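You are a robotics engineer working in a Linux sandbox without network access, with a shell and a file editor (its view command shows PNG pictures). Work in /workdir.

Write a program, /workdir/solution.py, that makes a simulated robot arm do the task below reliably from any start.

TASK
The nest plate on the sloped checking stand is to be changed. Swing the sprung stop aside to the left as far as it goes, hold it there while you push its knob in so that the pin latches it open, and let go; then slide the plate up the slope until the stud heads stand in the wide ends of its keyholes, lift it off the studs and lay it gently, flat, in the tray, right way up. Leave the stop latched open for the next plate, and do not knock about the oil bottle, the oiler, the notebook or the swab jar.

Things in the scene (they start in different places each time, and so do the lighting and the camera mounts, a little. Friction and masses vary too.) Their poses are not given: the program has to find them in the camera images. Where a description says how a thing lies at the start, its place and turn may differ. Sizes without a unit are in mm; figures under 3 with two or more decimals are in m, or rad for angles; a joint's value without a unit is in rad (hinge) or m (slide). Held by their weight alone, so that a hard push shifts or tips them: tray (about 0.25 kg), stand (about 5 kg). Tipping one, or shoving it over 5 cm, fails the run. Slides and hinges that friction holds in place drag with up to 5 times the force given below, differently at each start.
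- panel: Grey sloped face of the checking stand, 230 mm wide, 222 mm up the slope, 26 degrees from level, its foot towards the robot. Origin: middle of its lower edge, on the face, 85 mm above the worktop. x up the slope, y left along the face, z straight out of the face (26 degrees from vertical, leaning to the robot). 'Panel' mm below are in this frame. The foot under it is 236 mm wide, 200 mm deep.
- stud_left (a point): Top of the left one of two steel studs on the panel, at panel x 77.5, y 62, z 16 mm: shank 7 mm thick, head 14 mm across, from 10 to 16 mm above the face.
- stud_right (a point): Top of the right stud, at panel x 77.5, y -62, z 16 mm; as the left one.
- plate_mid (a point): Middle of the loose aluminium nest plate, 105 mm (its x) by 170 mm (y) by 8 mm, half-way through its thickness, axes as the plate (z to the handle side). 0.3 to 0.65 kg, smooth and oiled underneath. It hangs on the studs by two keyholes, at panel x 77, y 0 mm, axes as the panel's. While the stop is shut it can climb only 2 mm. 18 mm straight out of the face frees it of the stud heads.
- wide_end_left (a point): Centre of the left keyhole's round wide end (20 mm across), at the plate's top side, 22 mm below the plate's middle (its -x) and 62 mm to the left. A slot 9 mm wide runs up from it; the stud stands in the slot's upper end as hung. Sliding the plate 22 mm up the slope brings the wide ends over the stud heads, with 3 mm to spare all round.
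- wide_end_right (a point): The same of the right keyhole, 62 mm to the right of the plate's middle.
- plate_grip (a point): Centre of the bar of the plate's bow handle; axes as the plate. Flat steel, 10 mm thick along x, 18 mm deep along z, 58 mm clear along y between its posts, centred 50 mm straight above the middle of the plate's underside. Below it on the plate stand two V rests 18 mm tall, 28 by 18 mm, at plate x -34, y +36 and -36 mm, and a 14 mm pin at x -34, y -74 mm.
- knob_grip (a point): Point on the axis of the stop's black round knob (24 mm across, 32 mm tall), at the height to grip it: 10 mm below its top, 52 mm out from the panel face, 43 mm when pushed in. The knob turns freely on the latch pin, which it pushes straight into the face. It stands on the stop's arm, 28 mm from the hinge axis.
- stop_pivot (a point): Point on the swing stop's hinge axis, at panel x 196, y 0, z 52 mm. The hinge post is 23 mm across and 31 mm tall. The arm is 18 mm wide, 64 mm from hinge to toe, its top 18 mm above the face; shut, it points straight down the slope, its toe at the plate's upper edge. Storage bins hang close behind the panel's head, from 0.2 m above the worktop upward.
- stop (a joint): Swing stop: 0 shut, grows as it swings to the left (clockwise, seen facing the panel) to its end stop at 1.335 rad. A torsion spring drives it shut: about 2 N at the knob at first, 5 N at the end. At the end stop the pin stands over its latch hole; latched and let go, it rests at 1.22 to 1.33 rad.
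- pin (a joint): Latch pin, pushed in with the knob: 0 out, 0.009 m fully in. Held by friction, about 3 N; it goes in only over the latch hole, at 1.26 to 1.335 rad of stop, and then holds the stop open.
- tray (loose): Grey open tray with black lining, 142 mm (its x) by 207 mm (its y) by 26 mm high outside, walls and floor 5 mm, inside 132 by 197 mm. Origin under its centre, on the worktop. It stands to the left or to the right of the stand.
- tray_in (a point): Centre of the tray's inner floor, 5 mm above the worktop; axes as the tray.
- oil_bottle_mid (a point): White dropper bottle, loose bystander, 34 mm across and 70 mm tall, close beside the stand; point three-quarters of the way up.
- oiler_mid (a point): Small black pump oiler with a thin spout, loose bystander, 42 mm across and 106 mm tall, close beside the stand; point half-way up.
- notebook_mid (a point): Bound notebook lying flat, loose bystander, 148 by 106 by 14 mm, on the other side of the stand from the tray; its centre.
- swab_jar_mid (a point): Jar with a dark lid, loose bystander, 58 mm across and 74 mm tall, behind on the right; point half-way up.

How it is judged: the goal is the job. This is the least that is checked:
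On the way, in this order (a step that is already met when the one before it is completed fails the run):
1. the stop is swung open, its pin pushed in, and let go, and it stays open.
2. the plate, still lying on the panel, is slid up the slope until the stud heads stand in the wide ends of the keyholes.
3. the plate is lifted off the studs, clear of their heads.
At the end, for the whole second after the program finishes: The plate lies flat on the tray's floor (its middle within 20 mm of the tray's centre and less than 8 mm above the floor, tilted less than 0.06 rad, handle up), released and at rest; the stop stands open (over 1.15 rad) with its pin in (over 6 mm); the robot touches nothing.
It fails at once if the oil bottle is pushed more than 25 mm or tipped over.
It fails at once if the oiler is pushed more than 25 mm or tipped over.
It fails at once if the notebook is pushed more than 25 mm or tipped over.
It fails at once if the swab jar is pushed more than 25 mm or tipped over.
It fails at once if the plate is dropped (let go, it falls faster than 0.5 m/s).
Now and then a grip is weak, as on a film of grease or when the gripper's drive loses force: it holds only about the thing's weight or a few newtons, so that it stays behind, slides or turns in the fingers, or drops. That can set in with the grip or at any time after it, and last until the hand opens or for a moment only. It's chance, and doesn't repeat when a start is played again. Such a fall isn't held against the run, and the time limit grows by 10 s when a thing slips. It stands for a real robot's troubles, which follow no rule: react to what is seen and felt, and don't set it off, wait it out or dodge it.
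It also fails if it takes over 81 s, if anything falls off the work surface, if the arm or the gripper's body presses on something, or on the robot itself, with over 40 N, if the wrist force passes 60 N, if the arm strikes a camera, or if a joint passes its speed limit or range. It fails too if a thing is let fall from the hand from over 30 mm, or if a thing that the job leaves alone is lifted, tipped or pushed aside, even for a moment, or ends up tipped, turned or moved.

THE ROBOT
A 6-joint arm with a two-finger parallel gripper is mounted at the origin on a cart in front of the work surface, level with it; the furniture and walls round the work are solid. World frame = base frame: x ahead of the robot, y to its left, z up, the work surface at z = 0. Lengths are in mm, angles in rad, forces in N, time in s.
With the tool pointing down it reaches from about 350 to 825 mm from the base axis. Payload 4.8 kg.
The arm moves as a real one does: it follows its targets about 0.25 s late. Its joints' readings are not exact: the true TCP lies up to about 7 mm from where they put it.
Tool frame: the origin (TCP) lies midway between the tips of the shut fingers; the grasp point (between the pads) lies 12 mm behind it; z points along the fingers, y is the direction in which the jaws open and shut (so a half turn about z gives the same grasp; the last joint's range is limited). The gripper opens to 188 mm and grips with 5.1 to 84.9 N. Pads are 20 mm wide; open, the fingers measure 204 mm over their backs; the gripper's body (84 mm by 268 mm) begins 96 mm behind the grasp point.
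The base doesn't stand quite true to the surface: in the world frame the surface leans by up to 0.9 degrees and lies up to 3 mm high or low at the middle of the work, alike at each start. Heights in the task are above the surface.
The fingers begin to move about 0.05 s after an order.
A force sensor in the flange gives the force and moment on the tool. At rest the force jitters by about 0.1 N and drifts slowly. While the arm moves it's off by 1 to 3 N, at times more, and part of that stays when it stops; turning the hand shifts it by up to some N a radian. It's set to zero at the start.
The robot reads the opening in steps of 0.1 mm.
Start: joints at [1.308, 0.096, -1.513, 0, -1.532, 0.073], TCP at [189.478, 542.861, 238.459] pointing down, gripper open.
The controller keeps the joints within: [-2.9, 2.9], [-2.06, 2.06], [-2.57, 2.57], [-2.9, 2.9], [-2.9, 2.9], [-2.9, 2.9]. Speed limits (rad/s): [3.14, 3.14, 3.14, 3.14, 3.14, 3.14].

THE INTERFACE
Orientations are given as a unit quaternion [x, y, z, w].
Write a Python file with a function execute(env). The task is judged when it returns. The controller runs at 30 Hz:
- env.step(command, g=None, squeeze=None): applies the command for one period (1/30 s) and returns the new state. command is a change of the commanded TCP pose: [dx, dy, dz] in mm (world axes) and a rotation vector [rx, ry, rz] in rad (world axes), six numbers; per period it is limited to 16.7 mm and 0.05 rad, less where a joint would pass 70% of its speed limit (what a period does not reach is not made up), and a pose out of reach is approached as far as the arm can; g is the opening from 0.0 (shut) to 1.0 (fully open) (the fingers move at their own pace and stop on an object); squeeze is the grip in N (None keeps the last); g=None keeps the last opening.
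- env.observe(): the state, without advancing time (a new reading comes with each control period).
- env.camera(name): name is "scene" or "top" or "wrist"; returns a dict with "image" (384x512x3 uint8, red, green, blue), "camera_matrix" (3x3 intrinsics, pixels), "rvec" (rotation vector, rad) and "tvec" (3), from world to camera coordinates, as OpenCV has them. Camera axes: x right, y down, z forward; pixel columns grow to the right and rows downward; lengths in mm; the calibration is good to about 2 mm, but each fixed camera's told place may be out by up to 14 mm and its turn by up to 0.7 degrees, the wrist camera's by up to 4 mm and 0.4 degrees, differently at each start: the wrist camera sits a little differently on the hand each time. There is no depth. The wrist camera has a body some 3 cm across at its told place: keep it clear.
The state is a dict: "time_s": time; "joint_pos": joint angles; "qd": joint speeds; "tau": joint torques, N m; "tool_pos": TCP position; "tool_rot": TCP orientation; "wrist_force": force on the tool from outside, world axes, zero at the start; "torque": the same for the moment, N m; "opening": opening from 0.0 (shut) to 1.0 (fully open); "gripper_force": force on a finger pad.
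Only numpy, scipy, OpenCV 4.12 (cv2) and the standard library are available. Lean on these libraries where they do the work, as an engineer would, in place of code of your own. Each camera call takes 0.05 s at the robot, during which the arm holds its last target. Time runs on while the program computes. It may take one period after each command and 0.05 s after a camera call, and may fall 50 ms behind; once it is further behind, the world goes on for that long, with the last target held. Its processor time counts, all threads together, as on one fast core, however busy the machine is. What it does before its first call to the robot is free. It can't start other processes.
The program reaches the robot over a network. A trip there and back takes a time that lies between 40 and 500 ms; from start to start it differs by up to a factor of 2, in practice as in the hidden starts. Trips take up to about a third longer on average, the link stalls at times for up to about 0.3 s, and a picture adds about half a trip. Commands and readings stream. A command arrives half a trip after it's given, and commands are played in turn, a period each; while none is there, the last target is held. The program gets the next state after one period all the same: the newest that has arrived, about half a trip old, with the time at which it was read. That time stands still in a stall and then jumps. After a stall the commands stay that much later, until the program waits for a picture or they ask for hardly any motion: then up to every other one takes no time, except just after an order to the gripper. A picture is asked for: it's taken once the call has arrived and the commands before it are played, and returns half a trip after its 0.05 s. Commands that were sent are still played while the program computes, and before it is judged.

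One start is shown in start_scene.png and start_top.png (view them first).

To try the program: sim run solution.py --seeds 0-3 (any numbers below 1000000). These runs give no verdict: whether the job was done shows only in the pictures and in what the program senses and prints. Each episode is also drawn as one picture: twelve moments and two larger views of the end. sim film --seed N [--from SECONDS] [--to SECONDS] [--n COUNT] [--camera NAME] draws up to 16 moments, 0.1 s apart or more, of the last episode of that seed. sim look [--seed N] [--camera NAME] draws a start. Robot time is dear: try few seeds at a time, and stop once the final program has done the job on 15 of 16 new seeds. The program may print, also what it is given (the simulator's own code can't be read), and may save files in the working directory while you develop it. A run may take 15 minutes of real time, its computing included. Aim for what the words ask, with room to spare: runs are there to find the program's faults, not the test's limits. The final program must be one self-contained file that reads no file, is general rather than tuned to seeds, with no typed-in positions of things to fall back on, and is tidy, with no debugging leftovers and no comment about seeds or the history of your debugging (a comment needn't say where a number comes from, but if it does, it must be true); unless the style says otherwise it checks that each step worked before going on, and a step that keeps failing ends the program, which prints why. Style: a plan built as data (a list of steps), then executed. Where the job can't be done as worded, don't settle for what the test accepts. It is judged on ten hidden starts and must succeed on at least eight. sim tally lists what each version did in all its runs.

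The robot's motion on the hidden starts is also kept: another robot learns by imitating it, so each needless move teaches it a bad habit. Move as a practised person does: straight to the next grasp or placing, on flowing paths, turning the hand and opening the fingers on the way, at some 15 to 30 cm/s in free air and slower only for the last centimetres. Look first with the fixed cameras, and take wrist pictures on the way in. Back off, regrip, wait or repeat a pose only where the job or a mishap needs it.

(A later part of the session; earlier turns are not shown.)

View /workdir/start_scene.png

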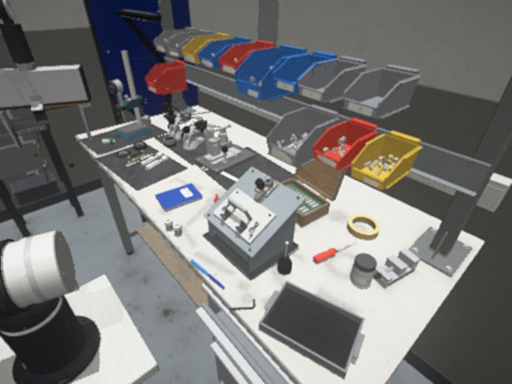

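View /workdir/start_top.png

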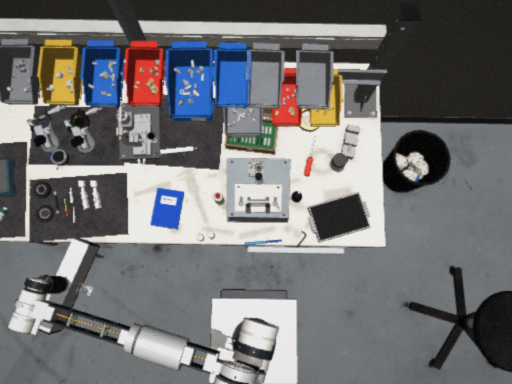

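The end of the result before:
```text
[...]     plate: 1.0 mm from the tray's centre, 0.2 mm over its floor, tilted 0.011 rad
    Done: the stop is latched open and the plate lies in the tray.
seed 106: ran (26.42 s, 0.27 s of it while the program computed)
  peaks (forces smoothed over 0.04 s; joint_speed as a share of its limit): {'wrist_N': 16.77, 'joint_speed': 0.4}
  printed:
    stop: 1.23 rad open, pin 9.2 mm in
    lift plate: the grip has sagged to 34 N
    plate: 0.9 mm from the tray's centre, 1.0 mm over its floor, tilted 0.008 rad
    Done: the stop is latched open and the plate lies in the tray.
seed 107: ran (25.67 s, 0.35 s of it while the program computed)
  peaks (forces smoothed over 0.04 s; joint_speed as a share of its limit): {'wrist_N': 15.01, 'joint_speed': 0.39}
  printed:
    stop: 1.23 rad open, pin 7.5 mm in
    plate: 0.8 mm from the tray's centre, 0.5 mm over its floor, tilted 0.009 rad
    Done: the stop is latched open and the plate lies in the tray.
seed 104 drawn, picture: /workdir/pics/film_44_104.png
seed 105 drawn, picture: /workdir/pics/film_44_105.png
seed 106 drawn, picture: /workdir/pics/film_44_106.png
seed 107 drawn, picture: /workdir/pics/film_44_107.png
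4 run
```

```bash
cd /workdir && sim run solution.py --seeds 108-111
```

View /workdir/pics/film_44_106.png

```text
seed 108: ran (24.85 s, 0.27 s of it while the program computed)
  peaks (forces smoothed over 0.04 s; joint_speed as a share of its limit): {'wrist_N': 16.54, 'joint_speed': 0.4}
  printed:
    stop: 1.23 rad open, pin 9.2 mm in
    plate: 1.2 mm from the tray's centre, -0.5 mm over its floor, tilted 0.004 rad
    Done: the stop is latched open and the plate lies in the tray.
seed 109: ran (24.87 s, 0.27 s of it while the program computed)
  peaks (forces smoothed over 0.04 s; joint_speed as a share of its limit): {'wrist_N': 15.04, 'joint_speed': 0.44}
  printed:
    stop: 1.23 rad open, pin 9.5 mm in
    plate: 1.0 mm from the tray's centre, -0.4 mm over its floor, tilted 0.009 rad
    Done: the stop is latched open and the plate lies in the tray.
seed 110: ran (24.67 s, 0.27 s of it while the program computed)
  peaks (forces smoothed over 0.04 s; joint_speed as a share of its limit): {'wrist_N': 18.82, 'joint_speed': 0.41}
  printed:
    stop: 1.23 rad open, pin 9.3 mm in
    plate: 0.9 mm from the tray's centre, -0.2 mm over its floor, tilted 0.007 rad
    Done: the stop is latched open and the plate lies in the tray.
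seed 111: ran (9.5 s, 0.97 s of it while the program computed)
  peaks (forces smoothed over 0.04 s; joint_speed as a share of its limit): {'wrist_N': 2.06, 'joint_speed': 0.21}
  printed:
    sight stand: the panel and the plate were not recognised in the wrist picture
    sight stand: the panel and the plate were not recognised in the wrist picture
    sight stand: the panel and the plate were not recognised in the wrist picture
    sight stand: the panel and the plate were not recognised in the wrist picture
    Giving up: 'sight stand' failed 4 time(s).
seed 108 drawn, picture: /workdir/pics/film_48_108.png
seed 109 drawn, picture: /workdir/pics/film_48_109.png
seed 110 drawn, picture: /workdir/pics/film_48_110.png
seed 111 drawn, picture: /workdir/pics/film_48_111.png
4 run
```

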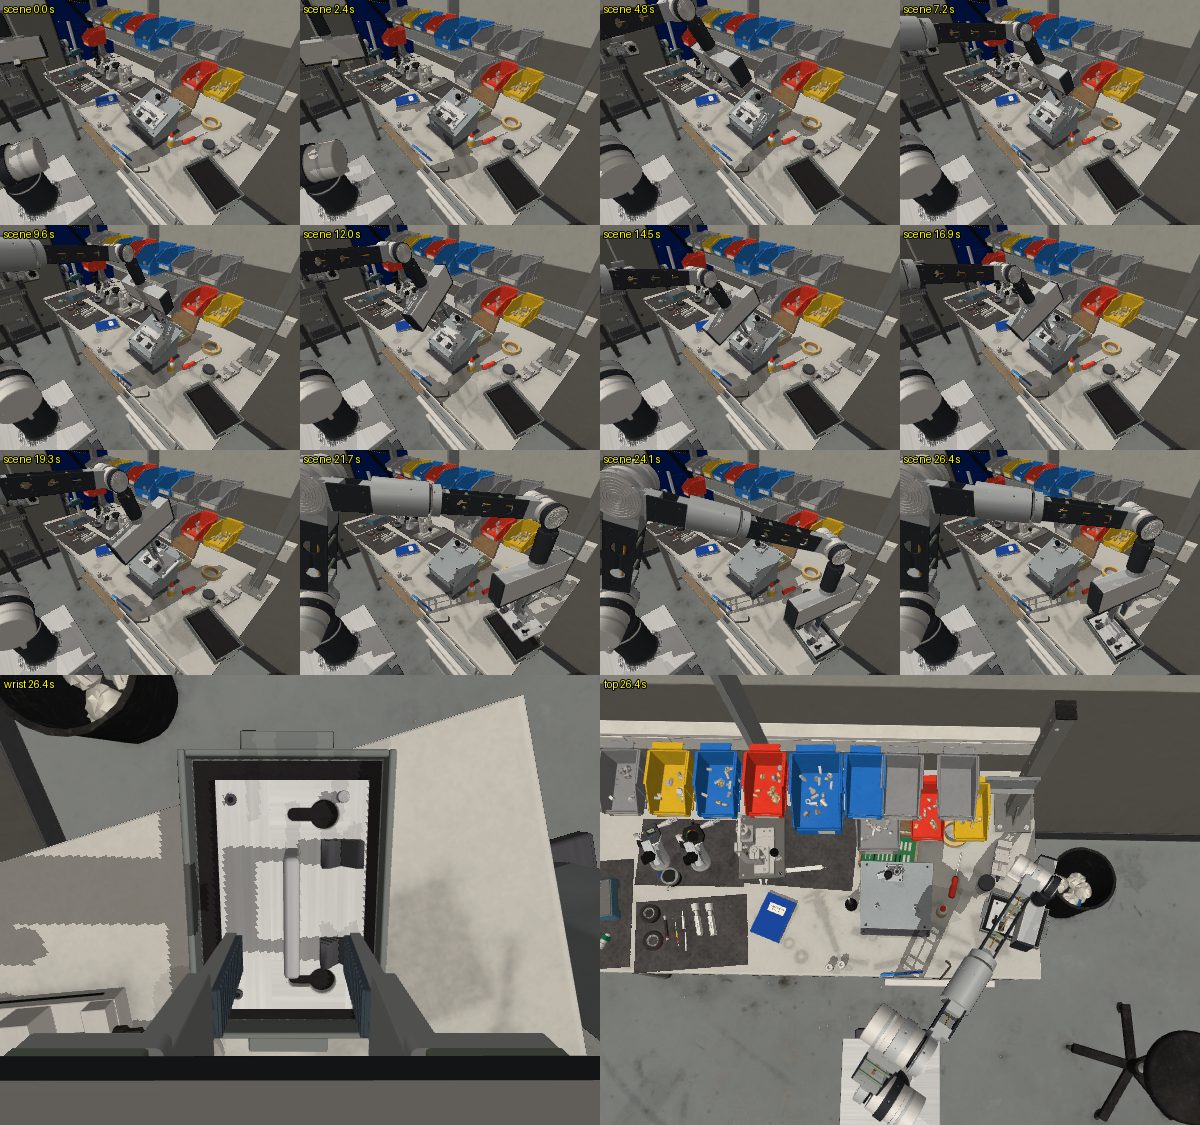

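View /workdir/pics/film_48_111.png

```bash
cd /workdir && cat wrap.py ana.py; ls d | tail -50; ls
```

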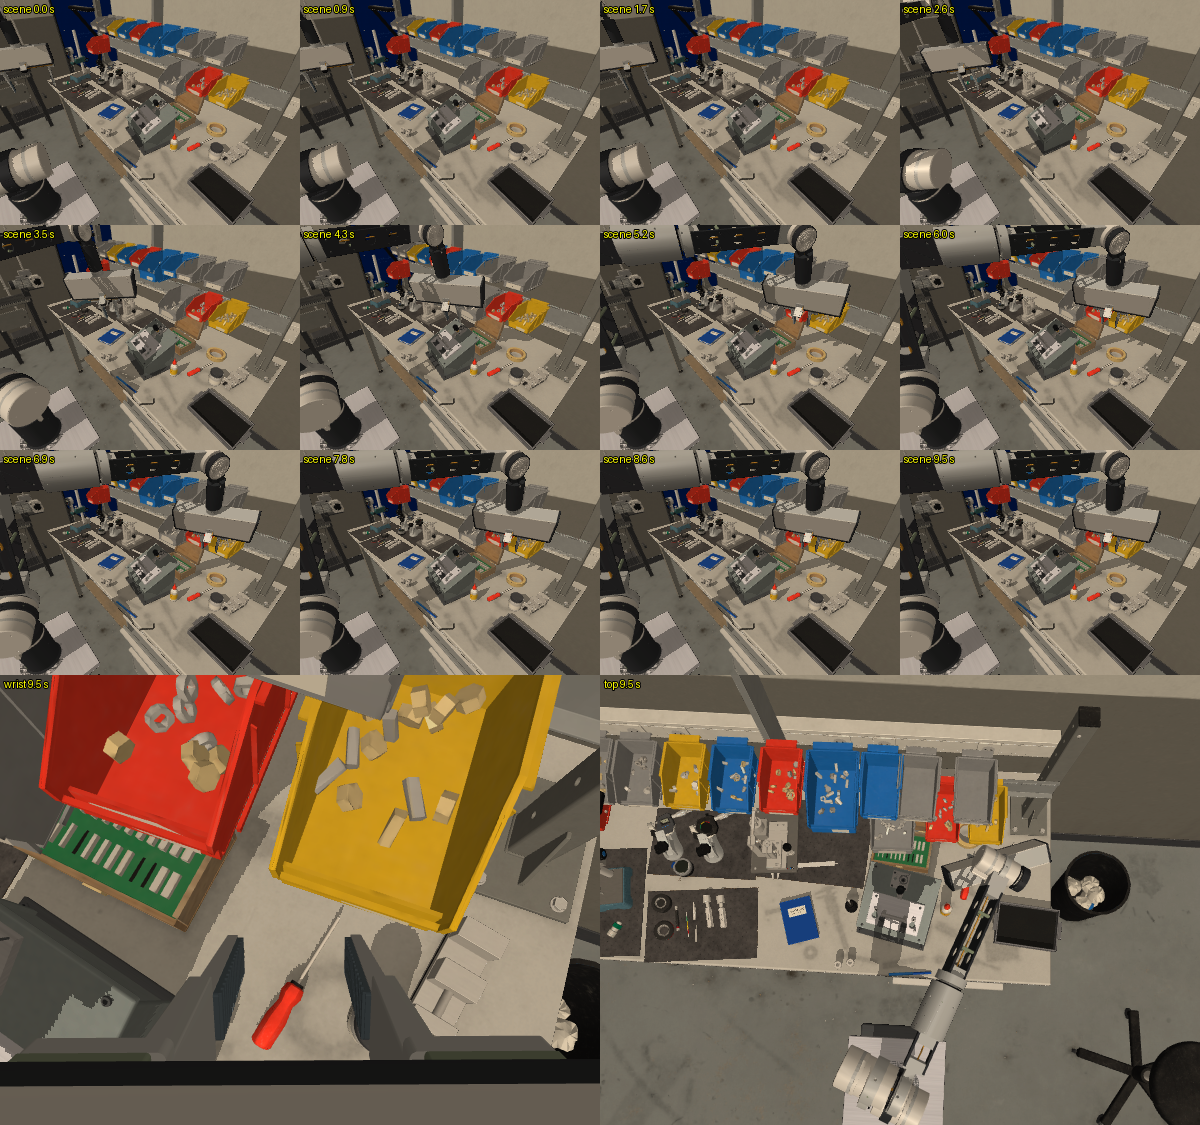

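```text

import pickle as _pk, time as _tm
_execute=execute
class _Env:
    def __init__(s,e): s.e=e;s.log=[];s.shots=[];s.marks=[]
    def mark(s,n): s.marks.append((n,len(s.log)))
    def step(s,c,**k):
        r=s.e.step(c,**k);s.log.append((np.array(c),k,r));return r
    def observe(s): return s.e.observe()
    def camera(s,n):
        c=s.e.camera(n);s.shots.append((n,c,s.e.observe(),len(s.log)));return c
def execute(env):
    e=_Env(env);PLAN[:]=[p._replace(action=lambda j,p=p:(e.mark(p.name),p.action(j))) for p in PLAN];s0=env.observe()
    try:_execute(e)
    finally:
        n=f'd/r_{int(_tm.time()*1000)}.pkl';_pk.dump(dict(log=e.log,shots=e.shots,marks=e.marks,s0=s0),open(n,'wb'));print(n)
import pickle,sys,glob,numpy as np,cv2
from solution import *
np.set_printoptions(suppress=True,linewidth=200,precision=2)
def load(f): return pickle.load(open(f,'rb'))
def runs(): return sorted(glob.glob('d/r_*'))
def table(d,a,b,every=2,R=None):
    L=d['log'];cum=np.cumsum([c[:3] for c,_,_ in L],0);mk={i:n for n,i in d['marks']}
    if R is None: R=Rotation.from_quat(L[a][2]['tool_rot']).as_matrix()
    for i in range(a,min(b,len(L))):
        s=L[i][2]
        if i in mk: print('--',mk[i])
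        if (i-a)%every==0: print(i,round(s['time_s'],2),(cum[i]-cum[a])@R,(s['tool_pos']-L[a][2]['tool_pos'])@R,(s['wrist_force']-L[a][2]['wrist_force'])@R,round(s['opening']*188,1),round(s['gripper_force'],1))
def mosaic(ds,out='m.png',cols=4):
    im=[c['image'][...,::-1] for d in ds for n,c,_,_ in d['shots'][2:]]
    im+= [im[0]*0]*(-len(im)%cols)
    cv2.imwrite(out,np.vstack([np.hstack(im[i:i+cols]) for i in range(0,len(im),cols)]))
def ptable(d,a,b,every=3):
    """command and reading in the tool frame at index a"""
    L=d['log'];cum=np.array([189.478,542.861,238.459])+np.cumsum([c[:3] for c,_,_ in L],0);mk={i:n for n,i in d['marks']}
    R=Rotation.from_quat(L[a][2]['tool_rot']).as_matrix()
    for i in range(a,min(b,len(L))):
        s=L[i][2]
        if i in mk: print('--',mk[i])
        if (i-a)%every==0: print(i,round(s['time_s'],2),(cum[i]-cum[a])@R,(s['tool_pos']-cum[a])@R,((s['wrist_force']-L[a][2]['wrist_force'])@R).round(1),round(s['opening']*188,1),round(s['gripper_force'],1))
class FakeEnv:
    def __init__(s,d): s.d=d;s.i=0;s.s=d['s0']
    def observe(s): return s.s
    def camera(s,n):
        while s.d['shots'][s.i][0]!=n: s.i+=1
        _,c,s.s,_=s.d['shots'][s.i];s.i+=1;return c
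def views(d):
    e=FakeEnv(d);j=Job(e);top=View(e.camera('top'));out=[]
    for k in range(sum(n=='wrist' for n,*_ in d['shots'])-1): out.append(j.camera.look())
    return j,top,out
def draw(v,items,f=2):
    im=cv2.resize(((v.rgb[...,::-1]/255.)**.7*255*(.7+.3*v.mask[...,None])).astype(np.uint8),None,fx=f,fy=f)
    for T,e in items:
        for p in v.project(apply(T,e[:,:3])): cv2.circle(im,tuple(np.clip(p*f+(f-1)/2,-999,9999).round().astype(int)),1,(0,0,255),-1)
    return im
fit1.pkl
p0_1799213059102.pkl
p0_1799213059683.pkl
p0_1799213060084.pkl
p0_1799213060161.pkl
p1_1799213249180.pkl
p1_1799213249886.pkl
p1_1799213249983.pkl
r_1799215412800.pkl
r_1799215413993.pkl
r_1799215415089.pkl
r_1799215417584.pkl
wlooks.txt
a.png
ana.py
b.png
coarse.py
core.py
d
dev.py
dev10.py
dev11.py
dev8.py
dev9.py
ed.py
exp1.py
exp2.py
fit1.py
fit2.py
fit3.py
fit4.py
fit5.py
fit6.py
fit7.py
fit8.py
inj.sh
kin.py
m.png
old
pics
pl.py
probe0.py
probe1.py
solution.py
start_scene.png
start_top.png
stiff.py
t1.py
t2.py
t3.py
t4.py
t5.py
t6.py
wrap.py
wrapf.py
```

```bash
cd /workdir && ls pics | grep -i look | head -80; for f in t1 t2 t3 t4 t5; do echo "== $f"; head -30 $f.py; done; cat d/wlooks.txt | head -3; sim look --seed 111 --camera top; sim look --seed 111 --camera scene; sim --help
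```

```text
look_1.png
look_10.png
look_11.png
look_12.png
look_13.png
look_14.png
look_15.png
look_16.png
look_17.png
look_18.png
look_19.png
look_2.png
look_20.png
look_21.png
look_22.png
look_23.png
look_24.png
look_25.png
look_26.png
look_27.png
look_28.png
look_29.png
look_3.png
look_30.png
look_31.png
look_32.png
look_33.png
look_34.png
look_35.png
look_36.png
look_37.png
look_38.png
look_39.png
look_4.png
look_40.png
look_41.png
look_42.png
look_5.png
look_6.png
look_7.png
look_8.png
look_9.png
== t1
from ana import *
import time
np.set_printoptions(precision=2)
D=[load(f) for f in sorted(glob.glob('d/p1*'))]
c0,s0,_=D[0]['shots'][0]
told=inv(pose(s0['tool_pos'],Rotation.from_quat(s0['tool_rot']).as_rotvec()))@View(c0).camera
G=[[(c,s['opening']*188) for c,s,_ in d['shots'][:2]] for d in D]
G+=[[(c,s['opening']*188) for n,c,s,_ in load(f)['shots'] if n=='wrist'][:2] for f in runs()]
G+=[[(dict(c0,image=cv2.imread(f)[...,::-1].copy()),188)] for f in open('d/wlooks.txt').read().split()]
for g in G:
    hv=[]
    for c,gap in g:
        v=View(c);v.camera=np.eye(4);hv.append((v,pad_edges(gap)))
    t=time.time();x,q=align(lambda x:[(v,inv(told@pose(x[:3],x[3:])),e) for v,e in hv],[2,2,2,.003,.003,.003],(12,8,4,2));print(x*[1,1,1,57,57,57],round(q,2),round(time.time()-t,3))
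== t2
from ana import *
for f in runs():
    d=load(f);j,top,V=views(d);print(f,(inv(j.camera.told_mount)@j.camera.mount)[:3,3])
    st,_=search(top,STAND_FACES,130,pose((520,0,0)),(170,500),np.radians(np.arange(-30,31,5)));st,_=search(V[0],STAND_FACES,130,st,(45,45),[0],2.5);P=st@PANEL_ON_STAND
    P0=None
    for k,v in enumerate(V[:-2]):
        pl=pose((77 if k<2 else 99.5,0,0))
        P,pl,q=fit_panel_and_plate(v,P,pl,[15,15,15,.03,.03,.04],[.5,.5,.005],(14,10,6,3,2,2,2))
        if P0 is None:P0=P
        sh=[s for s in d['shots'] if s[0]=='wrist'][k+1];i=sh[3]
        vel=(d['log'][i][2]['tool_pos']-d['log'][i-1][2]['tool_pos'])
        print(k,round(q,2),apply(inv(P0)@P,(168,0,50))-(168,0,50),apply(inv(P0)@P,(77,0,50))-(77,0,50),rotvec_of(inv(P0)@P)*1e3,pl[:2,3],sh[2]['qd'])
== t3
from ana import *
D=[load(f) for f in sorted(glob.glob('d/p1*'))];R0=load('d/fit1.pkl');ims=[];O=[]
for d,r in zip(D,R0):
    dd=dict(s0=d['shots'][0][1],shots=[('wrist',*d['shots'][0][:2],0),('top',d['top'],d['shots'][0][1],0)]+[('wrist',c,s,0) for c,s,_ in d['shots'][1:]])
    j,top,V=views(dd);P=r[1]
    for k in (1,4):
        v=V[k];P,pl,q=fit_panel_and_plate(v,P,pose((77,0,0)),[15,15,15,.02,.02,.04],[.5,.5,.005],(14,10,6,3,2,2));print(k,measure_stop(v,P));O.append((v,P,0,0))
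for f in runs():
    j,top,V=views(load(f));st,_=search(top,STAND_FACES,130,pose((520,0,0)),(170,500),np.radians(np.arange(-30,31,5)));st,_=search(V[0],STAND_FACES,130,st,(45,45),[0],2.5);P=st@PANEL_ON_STAND
    for k in range(3):
        v=V[k];P,pl,q=fit_panel_and_plate(v,P,pose((77 if k<2 else 99.5,0,0)),[15,15,15,.02,.02,.04],[.5,.5,.005],(14,10,6,3,2,2))
        if k: O.append((v,P,1.24,9))
for v,P,a,dp in O:
    T=P@pose((*knob_xy(a),-dp));e=knob_edges(knob_xy(a)-apply(inv(P),v.camera[:3,3])[:2]);im=cv2.copyMakeBorder(draw(v,[(T,e)],5),200,200,200,200,0);c=(v.project(apply(T,(0,0,45)))*5).astype(int)+200
    ims.append(im[c[1]-190:c[1]+190,c[0]-190:c[0]+190])
cv2.imwrite('a.png',np.vstack([np.hstack(ims[:5]),np.hstack(ims[5:10])]))
cv2.imwrite('m.png',np.hstack([draw(v,[],2) for f in runs() for v in views(load(f))[2][-2:-1]]))
side=[o for o in O]
def ed(g,v,P,a):
    away=knob_xy(a)-apply(inv(P),v.camera[:3,3])[:2]
    top,bot=(outline(circle(0,0,z,1,48),5,-1) for z in(0,0));top=top[top[:,:2]@away>0];bot=bot[bot[:,:2]@away<0];return top,bot
def S(r,z): 
    T=np.diag([r,r,1.,1]);T[2,3]=z;return T
EE=[ed(0,*o[:3]) for o in O]
def lay(x):
    out=[]
    for k,((v,P,a,dp),(t,b)) in enumerate(zip(O,EE)):
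        T=P@pose((*knob_xy(a+(x[3+k] if dp else 0)),-dp));out+=[(v,T@S(11.7+x[0],58+x[1]),t),(v,T@S(11.7+x[0],32+x[2]),b)]
    return out
x,q=align(lay,[1,3,3]+[.05]*len(O),(5,3,2,2));print('RES',x[:3]+[11.7,58,32],x[3:]+1.24,q)
== t4
from ana import *
import io,contextlib
O=[]
for f in sorted(glob.glob('old/r_17992146*')+glob.glob('old/r_17992143*')+glob.glob('old/r_17992144*')+runs()):
  with contextlib.redirect_stdout(io.StringIO()):
    j,top,V=views(load(f));st,_=search(top,STAND_FACES,130,pose((520,0,0)),(170,500),np.radians(np.arange(-30,31,5)));st,_=search(V[0],STAND_FACES,130,st,(45,45),[0],2.5)
    P,pl=fit_panel_and_plate(V[0],st@PANEL_ON_STAND,pose((77,0,0)),[15,15,15,.015,.015,.04],[.3,.5,.05,.003],(14,10,6,3,2))
    P,pl=fit_panel_and_plate(V[1],P,pl,[4,4,4,.003,.003,.006],[1,1,.05,.01],(8,5,3,2))
  v=V[1];a,dp=measure_stop(v,P);e=knob_edges(knob_xy(a)-apply(inv(P),v.camera[:3,3])[:2])
  x,q=align(lambda x:[(v,P@pose((*(knob_xy(1.23)+x),-9)),e)],[3,3],(5,3,2))
  print(f,apply(inv(P),v.camera[:3,3]).round(),round(a,3),round(dp,1),'xy off',x,q)
  T=P@pose((*knob_xy(a),-dp));im=cv2.copyMakeBorder(draw(v,[(T,e)],6),200,200,200,200,0);c=(v.project(apply(T,(0,0,45)))*6).astype(int)+200;O.append(im[c[1]-190:c[1]+190,c[0]-190:c[0]+190])
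cv2.imwrite('a.png',np.vstack([np.hstack(O[:4]),np.hstack(O[4:8])]))
== t5
from ana import *
for f in ['old/r_1799214668003.pkl','old/r_1799214409111.pkl','old/r_1799214871108.pkl']:
    d=load(f);j,top,V=views(d);m=dict(d['marks'])
    print(f,np.array([s['gripper_force'] for _,_,s in d['log'][m['slide plate']:m['release plate']:8]]).round())
    side=1 if V[2].tool[1,0]>0 else -1
    G=pose((0,0,28))@turn(side*np.pi/2)@POINT_DOWN
    for v in V[2:-1]:
        p,q=locate(v,v.tool@inv(G),LOOSE_PLATE_EDGES,[1,5,10,.06,.003,.003],(12,6,3,2,2));E=G@inv(v.tool)@p;print(round(q,2),E[:3,3],rotvec_of(E)*1e3)
/workdir/pics/look_19.png
/workdir/pics/look_20.png
/workdir/pics/look_21.png
picture: /workdir/pics/look_43.png
picture: /workdir/pics/look_44.png
usage: sim [-h] {run,look,film,tally} ...

positional arguments:
  {run,look,film,tally}

options:
  -h, --help            show this help message and exit
```

```bash
cd /workdir && python3 -c "
import cv2,glob
for i in range(1,45): print(i,cv2.imread(f'pics/look_{i}.png').shape,end='; ')
from ana import *
for f in sorted(glob.glob('old/r_*'))[-8:]+runs():
    d=load(f);c=[s for s in d['shots'] if s[0]=='top'][0][1];print(View(c).camera[:3,3],np.ravel(c['rvec']),c['camera_matrix'][0][0])
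"; cat d/wlooks.txt; ls old | wc -l; sim look -h
```

View /workdir/pics/look_43.png

View /workdir/pics/look_44.png

```text
1 (384, 512, 3); 2 (384, 512, 3); 3 (384, 512, 3); 4 (384, 512, 3); 5 (384, 512, 3); 6 (384, 512, 3); 7 (384, 512, 3); 8 (384, 512, 3); 9 (384, 512, 3); 10 (384, 512, 3); 11 (384, 512, 3); 12 (384, 512, 3); 13 (384, 512, 3); 14 (384, 512, 3); 15 (384, 512, 3); 16 (384, 512, 3); 17 (384, 512, 3); 18 (384, 512, 3); 19 (384, 512, 3); 20 (384, 512, 3); 21 (384, 512, 3); 22 (384, 512, 3); 23 (384, 512, 3); 24 (384, 512, 3); 25 (384, 512, 3); 26 (384, 512, 3); 27 (384, 512, 3); 28 (384, 512, 3); 29 (384, 512, 3); 30 (384, 512, 3); 31 (384, 512, 3); 32 (384, 512, 3); 33 (384, 512, 3); 34 (384, 512, 3); 35 (384, 512, 3); 36 (384, 512, 3); 37 (384, 512, 3); 38 (384, 512, 3); 39 (384, 512, 3); 40 (384, 512, 3); 41 (384, 512, 3); 42 (384, 512, 3); 43 (384, 512, 3); 44 (384, 512, 3); [ 238.44  -14.62 1818.45] [ 2.14 -2.08  0.2 ] 469.27345260929087
[ 261.47  -19.03 1801.05] [ 2.09 -2.14  0.17] 469.27345260929087
[ 236.25   -4.93 1790.43] [ 2.12 -2.09  0.21] 469.27345260929087
[ 245.59  -24.35 1791.31] [ 2.17 -2.05  0.19] 469.27345260929087
[ 229.69  -12.89 1821.72] [ 2.16 -2.08  0.21] 469.27345260929087
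[ 253.68    3.34 1785.31] [ 2.1  -2.15  0.18] 469.27345260929087
[ 234.63  -20.5  1807.04] [ 2.16 -2.05  0.19] 469.27345260929087
[ 247.    -12.41 1813.9 ] [ 2.12 -2.1   0.2 ] 469.27345260929087
[ 268.33   -1.53 1820.79] [ 2.12 -2.15  0.21] 469.27345260929087
[ 260.58  -17.93 1831.81] [ 2.13 -2.09  0.21] 469.27345260929087
[ 247.    -12.41 1813.9 ] [ 2.12 -2.1   0.2 ] 469.27345260929087
[ 245.59  -24.35 1791.31] [ 2.17 -2.05  0.19] 469.27345260929087
/workdir/pics/look_19.png
/workdir/pics/look_20.png
/workdir/pics/look_21.png
/workdir/pics/look_22.png
/workdir/pics/look_23.png
/workdir/pics/look_24.png
/workdir/pics/look_25.png
/workdir/pics/look_26.png
/workdir/pics/look_27.png
/workdir/pics/look_28.png
/workdir/pics/look_29.png
/workdir/pics/look_30.png
/workdir/pics/look_31.png
/workdir/pics/look_32.png
/workdir/pics/look_33.png
/workdir/pics/look_34.png
/workdir/pics/look_35.png
/workdir/pics/look_36.png
/workdir/pics/look_37.png
/workdir/pics/look_38.png
/workdir/pics/look_39.png
/workdir/pics/look_40.png
/workdir/pics/look_41.png
/workdir/pics/look_42.png
23
usage: sim look [-h] [--seed SEED] [--camera CAMERA]

options:
  -h, --help       show this help message and exit
  --seed SEED
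  --camera CAMERA
```

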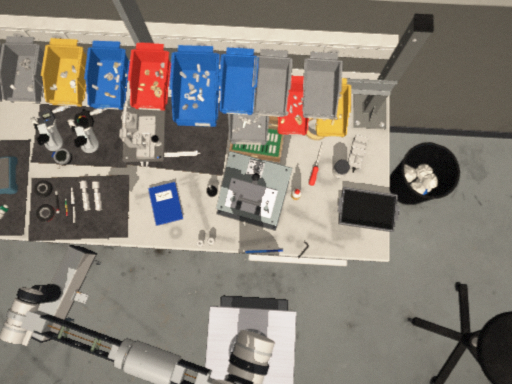

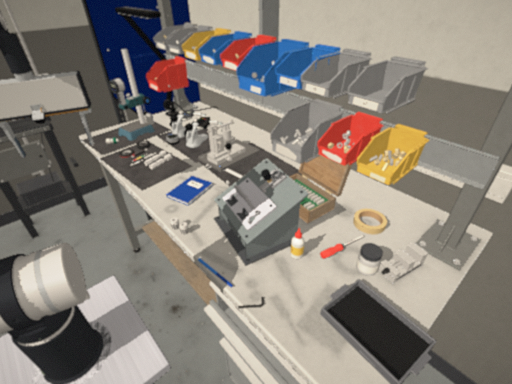

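```bash
cd /workdir && mkdir -p tops && cp pics/look_43.png tops/111.png && time (for s in $(seq 200 319); do f=$(sim look --seed $s --camera top | sed 's/picture: //'); mv $f tops/$s.png; done); ls tops | wc -l
```

```text
121

real	5m55.302s
user	0m4.085s
sys	0m0.988s
```

```bash
cd /workdir && cat > s1.py <<'E'
from ana import *
import time
c0=[s for s in load(runs()[-1])['shots'] if s[0]=='top'][0][1]
F=sorted(glob.glob('tops/*.png'))
def V(f): return View(dict(c0,image=cv2.imread(f)[...,::-1].copy()))
def grain(image,soft):
    image=np.atleast_3d(image).astype(np.float32)
    gx,gy=(np.atleast_3d(cv2.Sobel(image,-1,*d,scale=1/4)) for d in((1,0),(0,1)))
    return np.dstack([(gx*gx-gy*gy).mean(2),(2*gx*gy).mean(2)])/((gx*gx+gy*gy).mean(2)+soft**2)[...,None]
def maps(view,faces,level,ground,extent,yaws,cell=4.,soft=15,log=False):
    eye = apply(inv(ground), view.camera[:3, 3]);shapes=[]
    for yaw in yaws:
        rays = [apply(turn(yaw), corners) - eye for corners, _ in faces]
        shapes.append([(eye + r * (level - eye[2]) / r[:, 2:])[:, :2] / cell for r in rays])
    steps = np.ceil(np.array(extent) / cell)
    corners = np.vstack([np.vstack(shape) for shape in shapes])
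    low, high = np.floor(corners.min(0))-2, np.ceil(corners.max(0))+2
    xs, ys = (np.arange(a, b + 1) * cell for a, b in zip(low - steps, high + steps))
    grid = np.stack(np.meshgrid(xs, ys, [level], indexing="ij"), -1)[:, :, 0]
    px=view.project(apply(ground, grid))
    picture = np.where(view.mask, view.grey, np.float32(np.median(view.grey)))
    plan = view.sample(picture, px); G=grain(view.sample(view.rgb,px),soft)*(view.sample(view.mask.astype(np.float32),px)>.9)[...,None]
    A,B=[],[]
    for yaw, shape in zip(yaws, shapes):
        template = np.zeros((high - low + 1).astype(int), np.uint8)
        for polygon, (_, grey) in zip(shape, faces):
            cv2.fillPoly(template, [np.round((polygon - low)[:, ::-1] * 16).astype(np.int32)], grey, shift=4)
        t=template.astype(np.float32)
        A.append(np.nan_to_num(cv2.matchTemplate(plan, t, cv2.TM_CCOEFF_NORMED, mask=(t > 0).astype(np.float32)),posinf=0,neginf=0))
        g=grain(cv2.GaussianBlur(t,(3,3),0),soft)
        B.append(cv2.matchTemplate(G,g,cv2.TM_CCORR)/np.linalg.norm(g,axis=2).sum())
    return np.array(A),np.array(B),steps
def top2(S,steps,cell=4):
    k,i,j=np.unravel_index(S.argmax(),S.shape);M=S.max(0).copy();M[max(i-8,0):i+9,max(j-8,0):j+9]=-1
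    return (i-steps[0])*cell,(j-steps[1])*cell,k,S.max(),M.max()
if __name__=='__main__':
  for name,faces,lev,yaws in(('stand',STAND_FACES,130,np.arange(-30,31,5)),('tray',TRAY_FACES,26,np.arange(-48,49,8))):
    R=[]
    for f in F:
        A,B,st=maps(V(f),faces,lev,pose((520,0,0)),(170,500),np.radians(yaws))
        R.append([top2(S,st) for S in (A,B,(A+2*B)/3)])
    R=np.array(R);np.save(name,R)
    for m,n in enumerate(('ncc','edge','both')):
        r=R[:,m];mg=r[:,3]/r[:,4];o=np.argsort(mg)[:6]
        print(name,n,'score min/med',r[:,3].min().round(2),np.median(r[:,3]).round(2),'2nd max',r[:,4].max().round(2),'range',r[:,:3].min(0),r[:,:3].max(0),[(F[i][5:8],round(mg[i],2)) for i in o])
    print('disagree',[F[i] for i in np.where(np.abs(R[:,0,:2]-R[:,1,:2]).max(1)>12)[0]])
E
python3 s1.py
```

```text
stand ncc score min/med 0.51 0.74 2nd max 0.6 range [-112. -200.    3.] [144. 152.  10.] [('205', np.float64(1.01)), ('311', np.float64(1.03)), ('111', np.float64(1.05)), ('316', np.float64(1.12)), ('248', np.float64(1.14)), ('302', np.float64(1.22))]
stand edge score min/med 0.33 0.47 2nd max 0.4 range [-116.  -56.    3.] [  0. 152.  10.] [('248', np.float64(1.0)), ('307', np.float64(1.23)), ('283', np.float64(1.23)), ('245', np.float64(1.25)), ('207', np.float64(1.25)), ('274', np.float64(1.27))]
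stand both score min/med 0.38 0.56 2nd max 0.3 range [-116.  -56.    3.] [  0. 152.  10.] [('258', np.float64(1.65)), ('111', np.float64(1.68)), ('296', np.float64(1.8)), ('255', np.float64(1.83)), ('308', np.float64(1.83)), ('218', np.float64(1.84))]
disagree ['tops/111.png']
tray ncc score min/med 0.81 0.91 2nd max 0.7 range [-100. -412.    4.] [ 76. 408.   9.] [('311', np.float64(1.2)), ('272', np.float64(1.25)), ('206', np.float64(1.28)), ('281', np.float64(1.29)), ('287', np.float64(1.31)), ('285', np.float64(1.34))]
tray edge score min/med 0.3 0.39 2nd max 0.43 range [-104. -416.    3.] [ 76. 408.   9.] [('204', np.float64(1.0)), ('300', np.float64(1.01)), ('263', np.float64(1.01)), ('316', np.float64(1.01)), ('214', np.float64(1.02)), ('246', np.float64(1.02))]
tray both score min/med 0.47 0.56 2nd max 0.41 range [-100. -416.    4.] [ 76. 408.   9.] [('311', np.float64(1.38)), ('272', np.float64(1.38)), ('291', np.float64(1.39)), ('211', np.float64(1.4)), ('271', np.float64(1.41)), ('287', np.float64(1.41))]
disagree ['tops/201.png', 'tops/202.png', 'tops/208.png', 'tops/211.png', 'tops/216.png', 'tops/219.png', 'tops/220.png', 'tops/224.png', 'tops/225.png', 'tops/236.png', 'tops/237.png', 'tops/240.png', 'tops/244.png', 'tops/250.png', 'tops/260.png', 'tops/263.png', 'tops/266.png', 'tops/272.png', 'tops/275.png', 'tops/277.png', 'tops/282.png', 'tops/294.png', 'tops/315.png', 'tops/316.png', 'tops/318.png', 'tops/319.png']
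```

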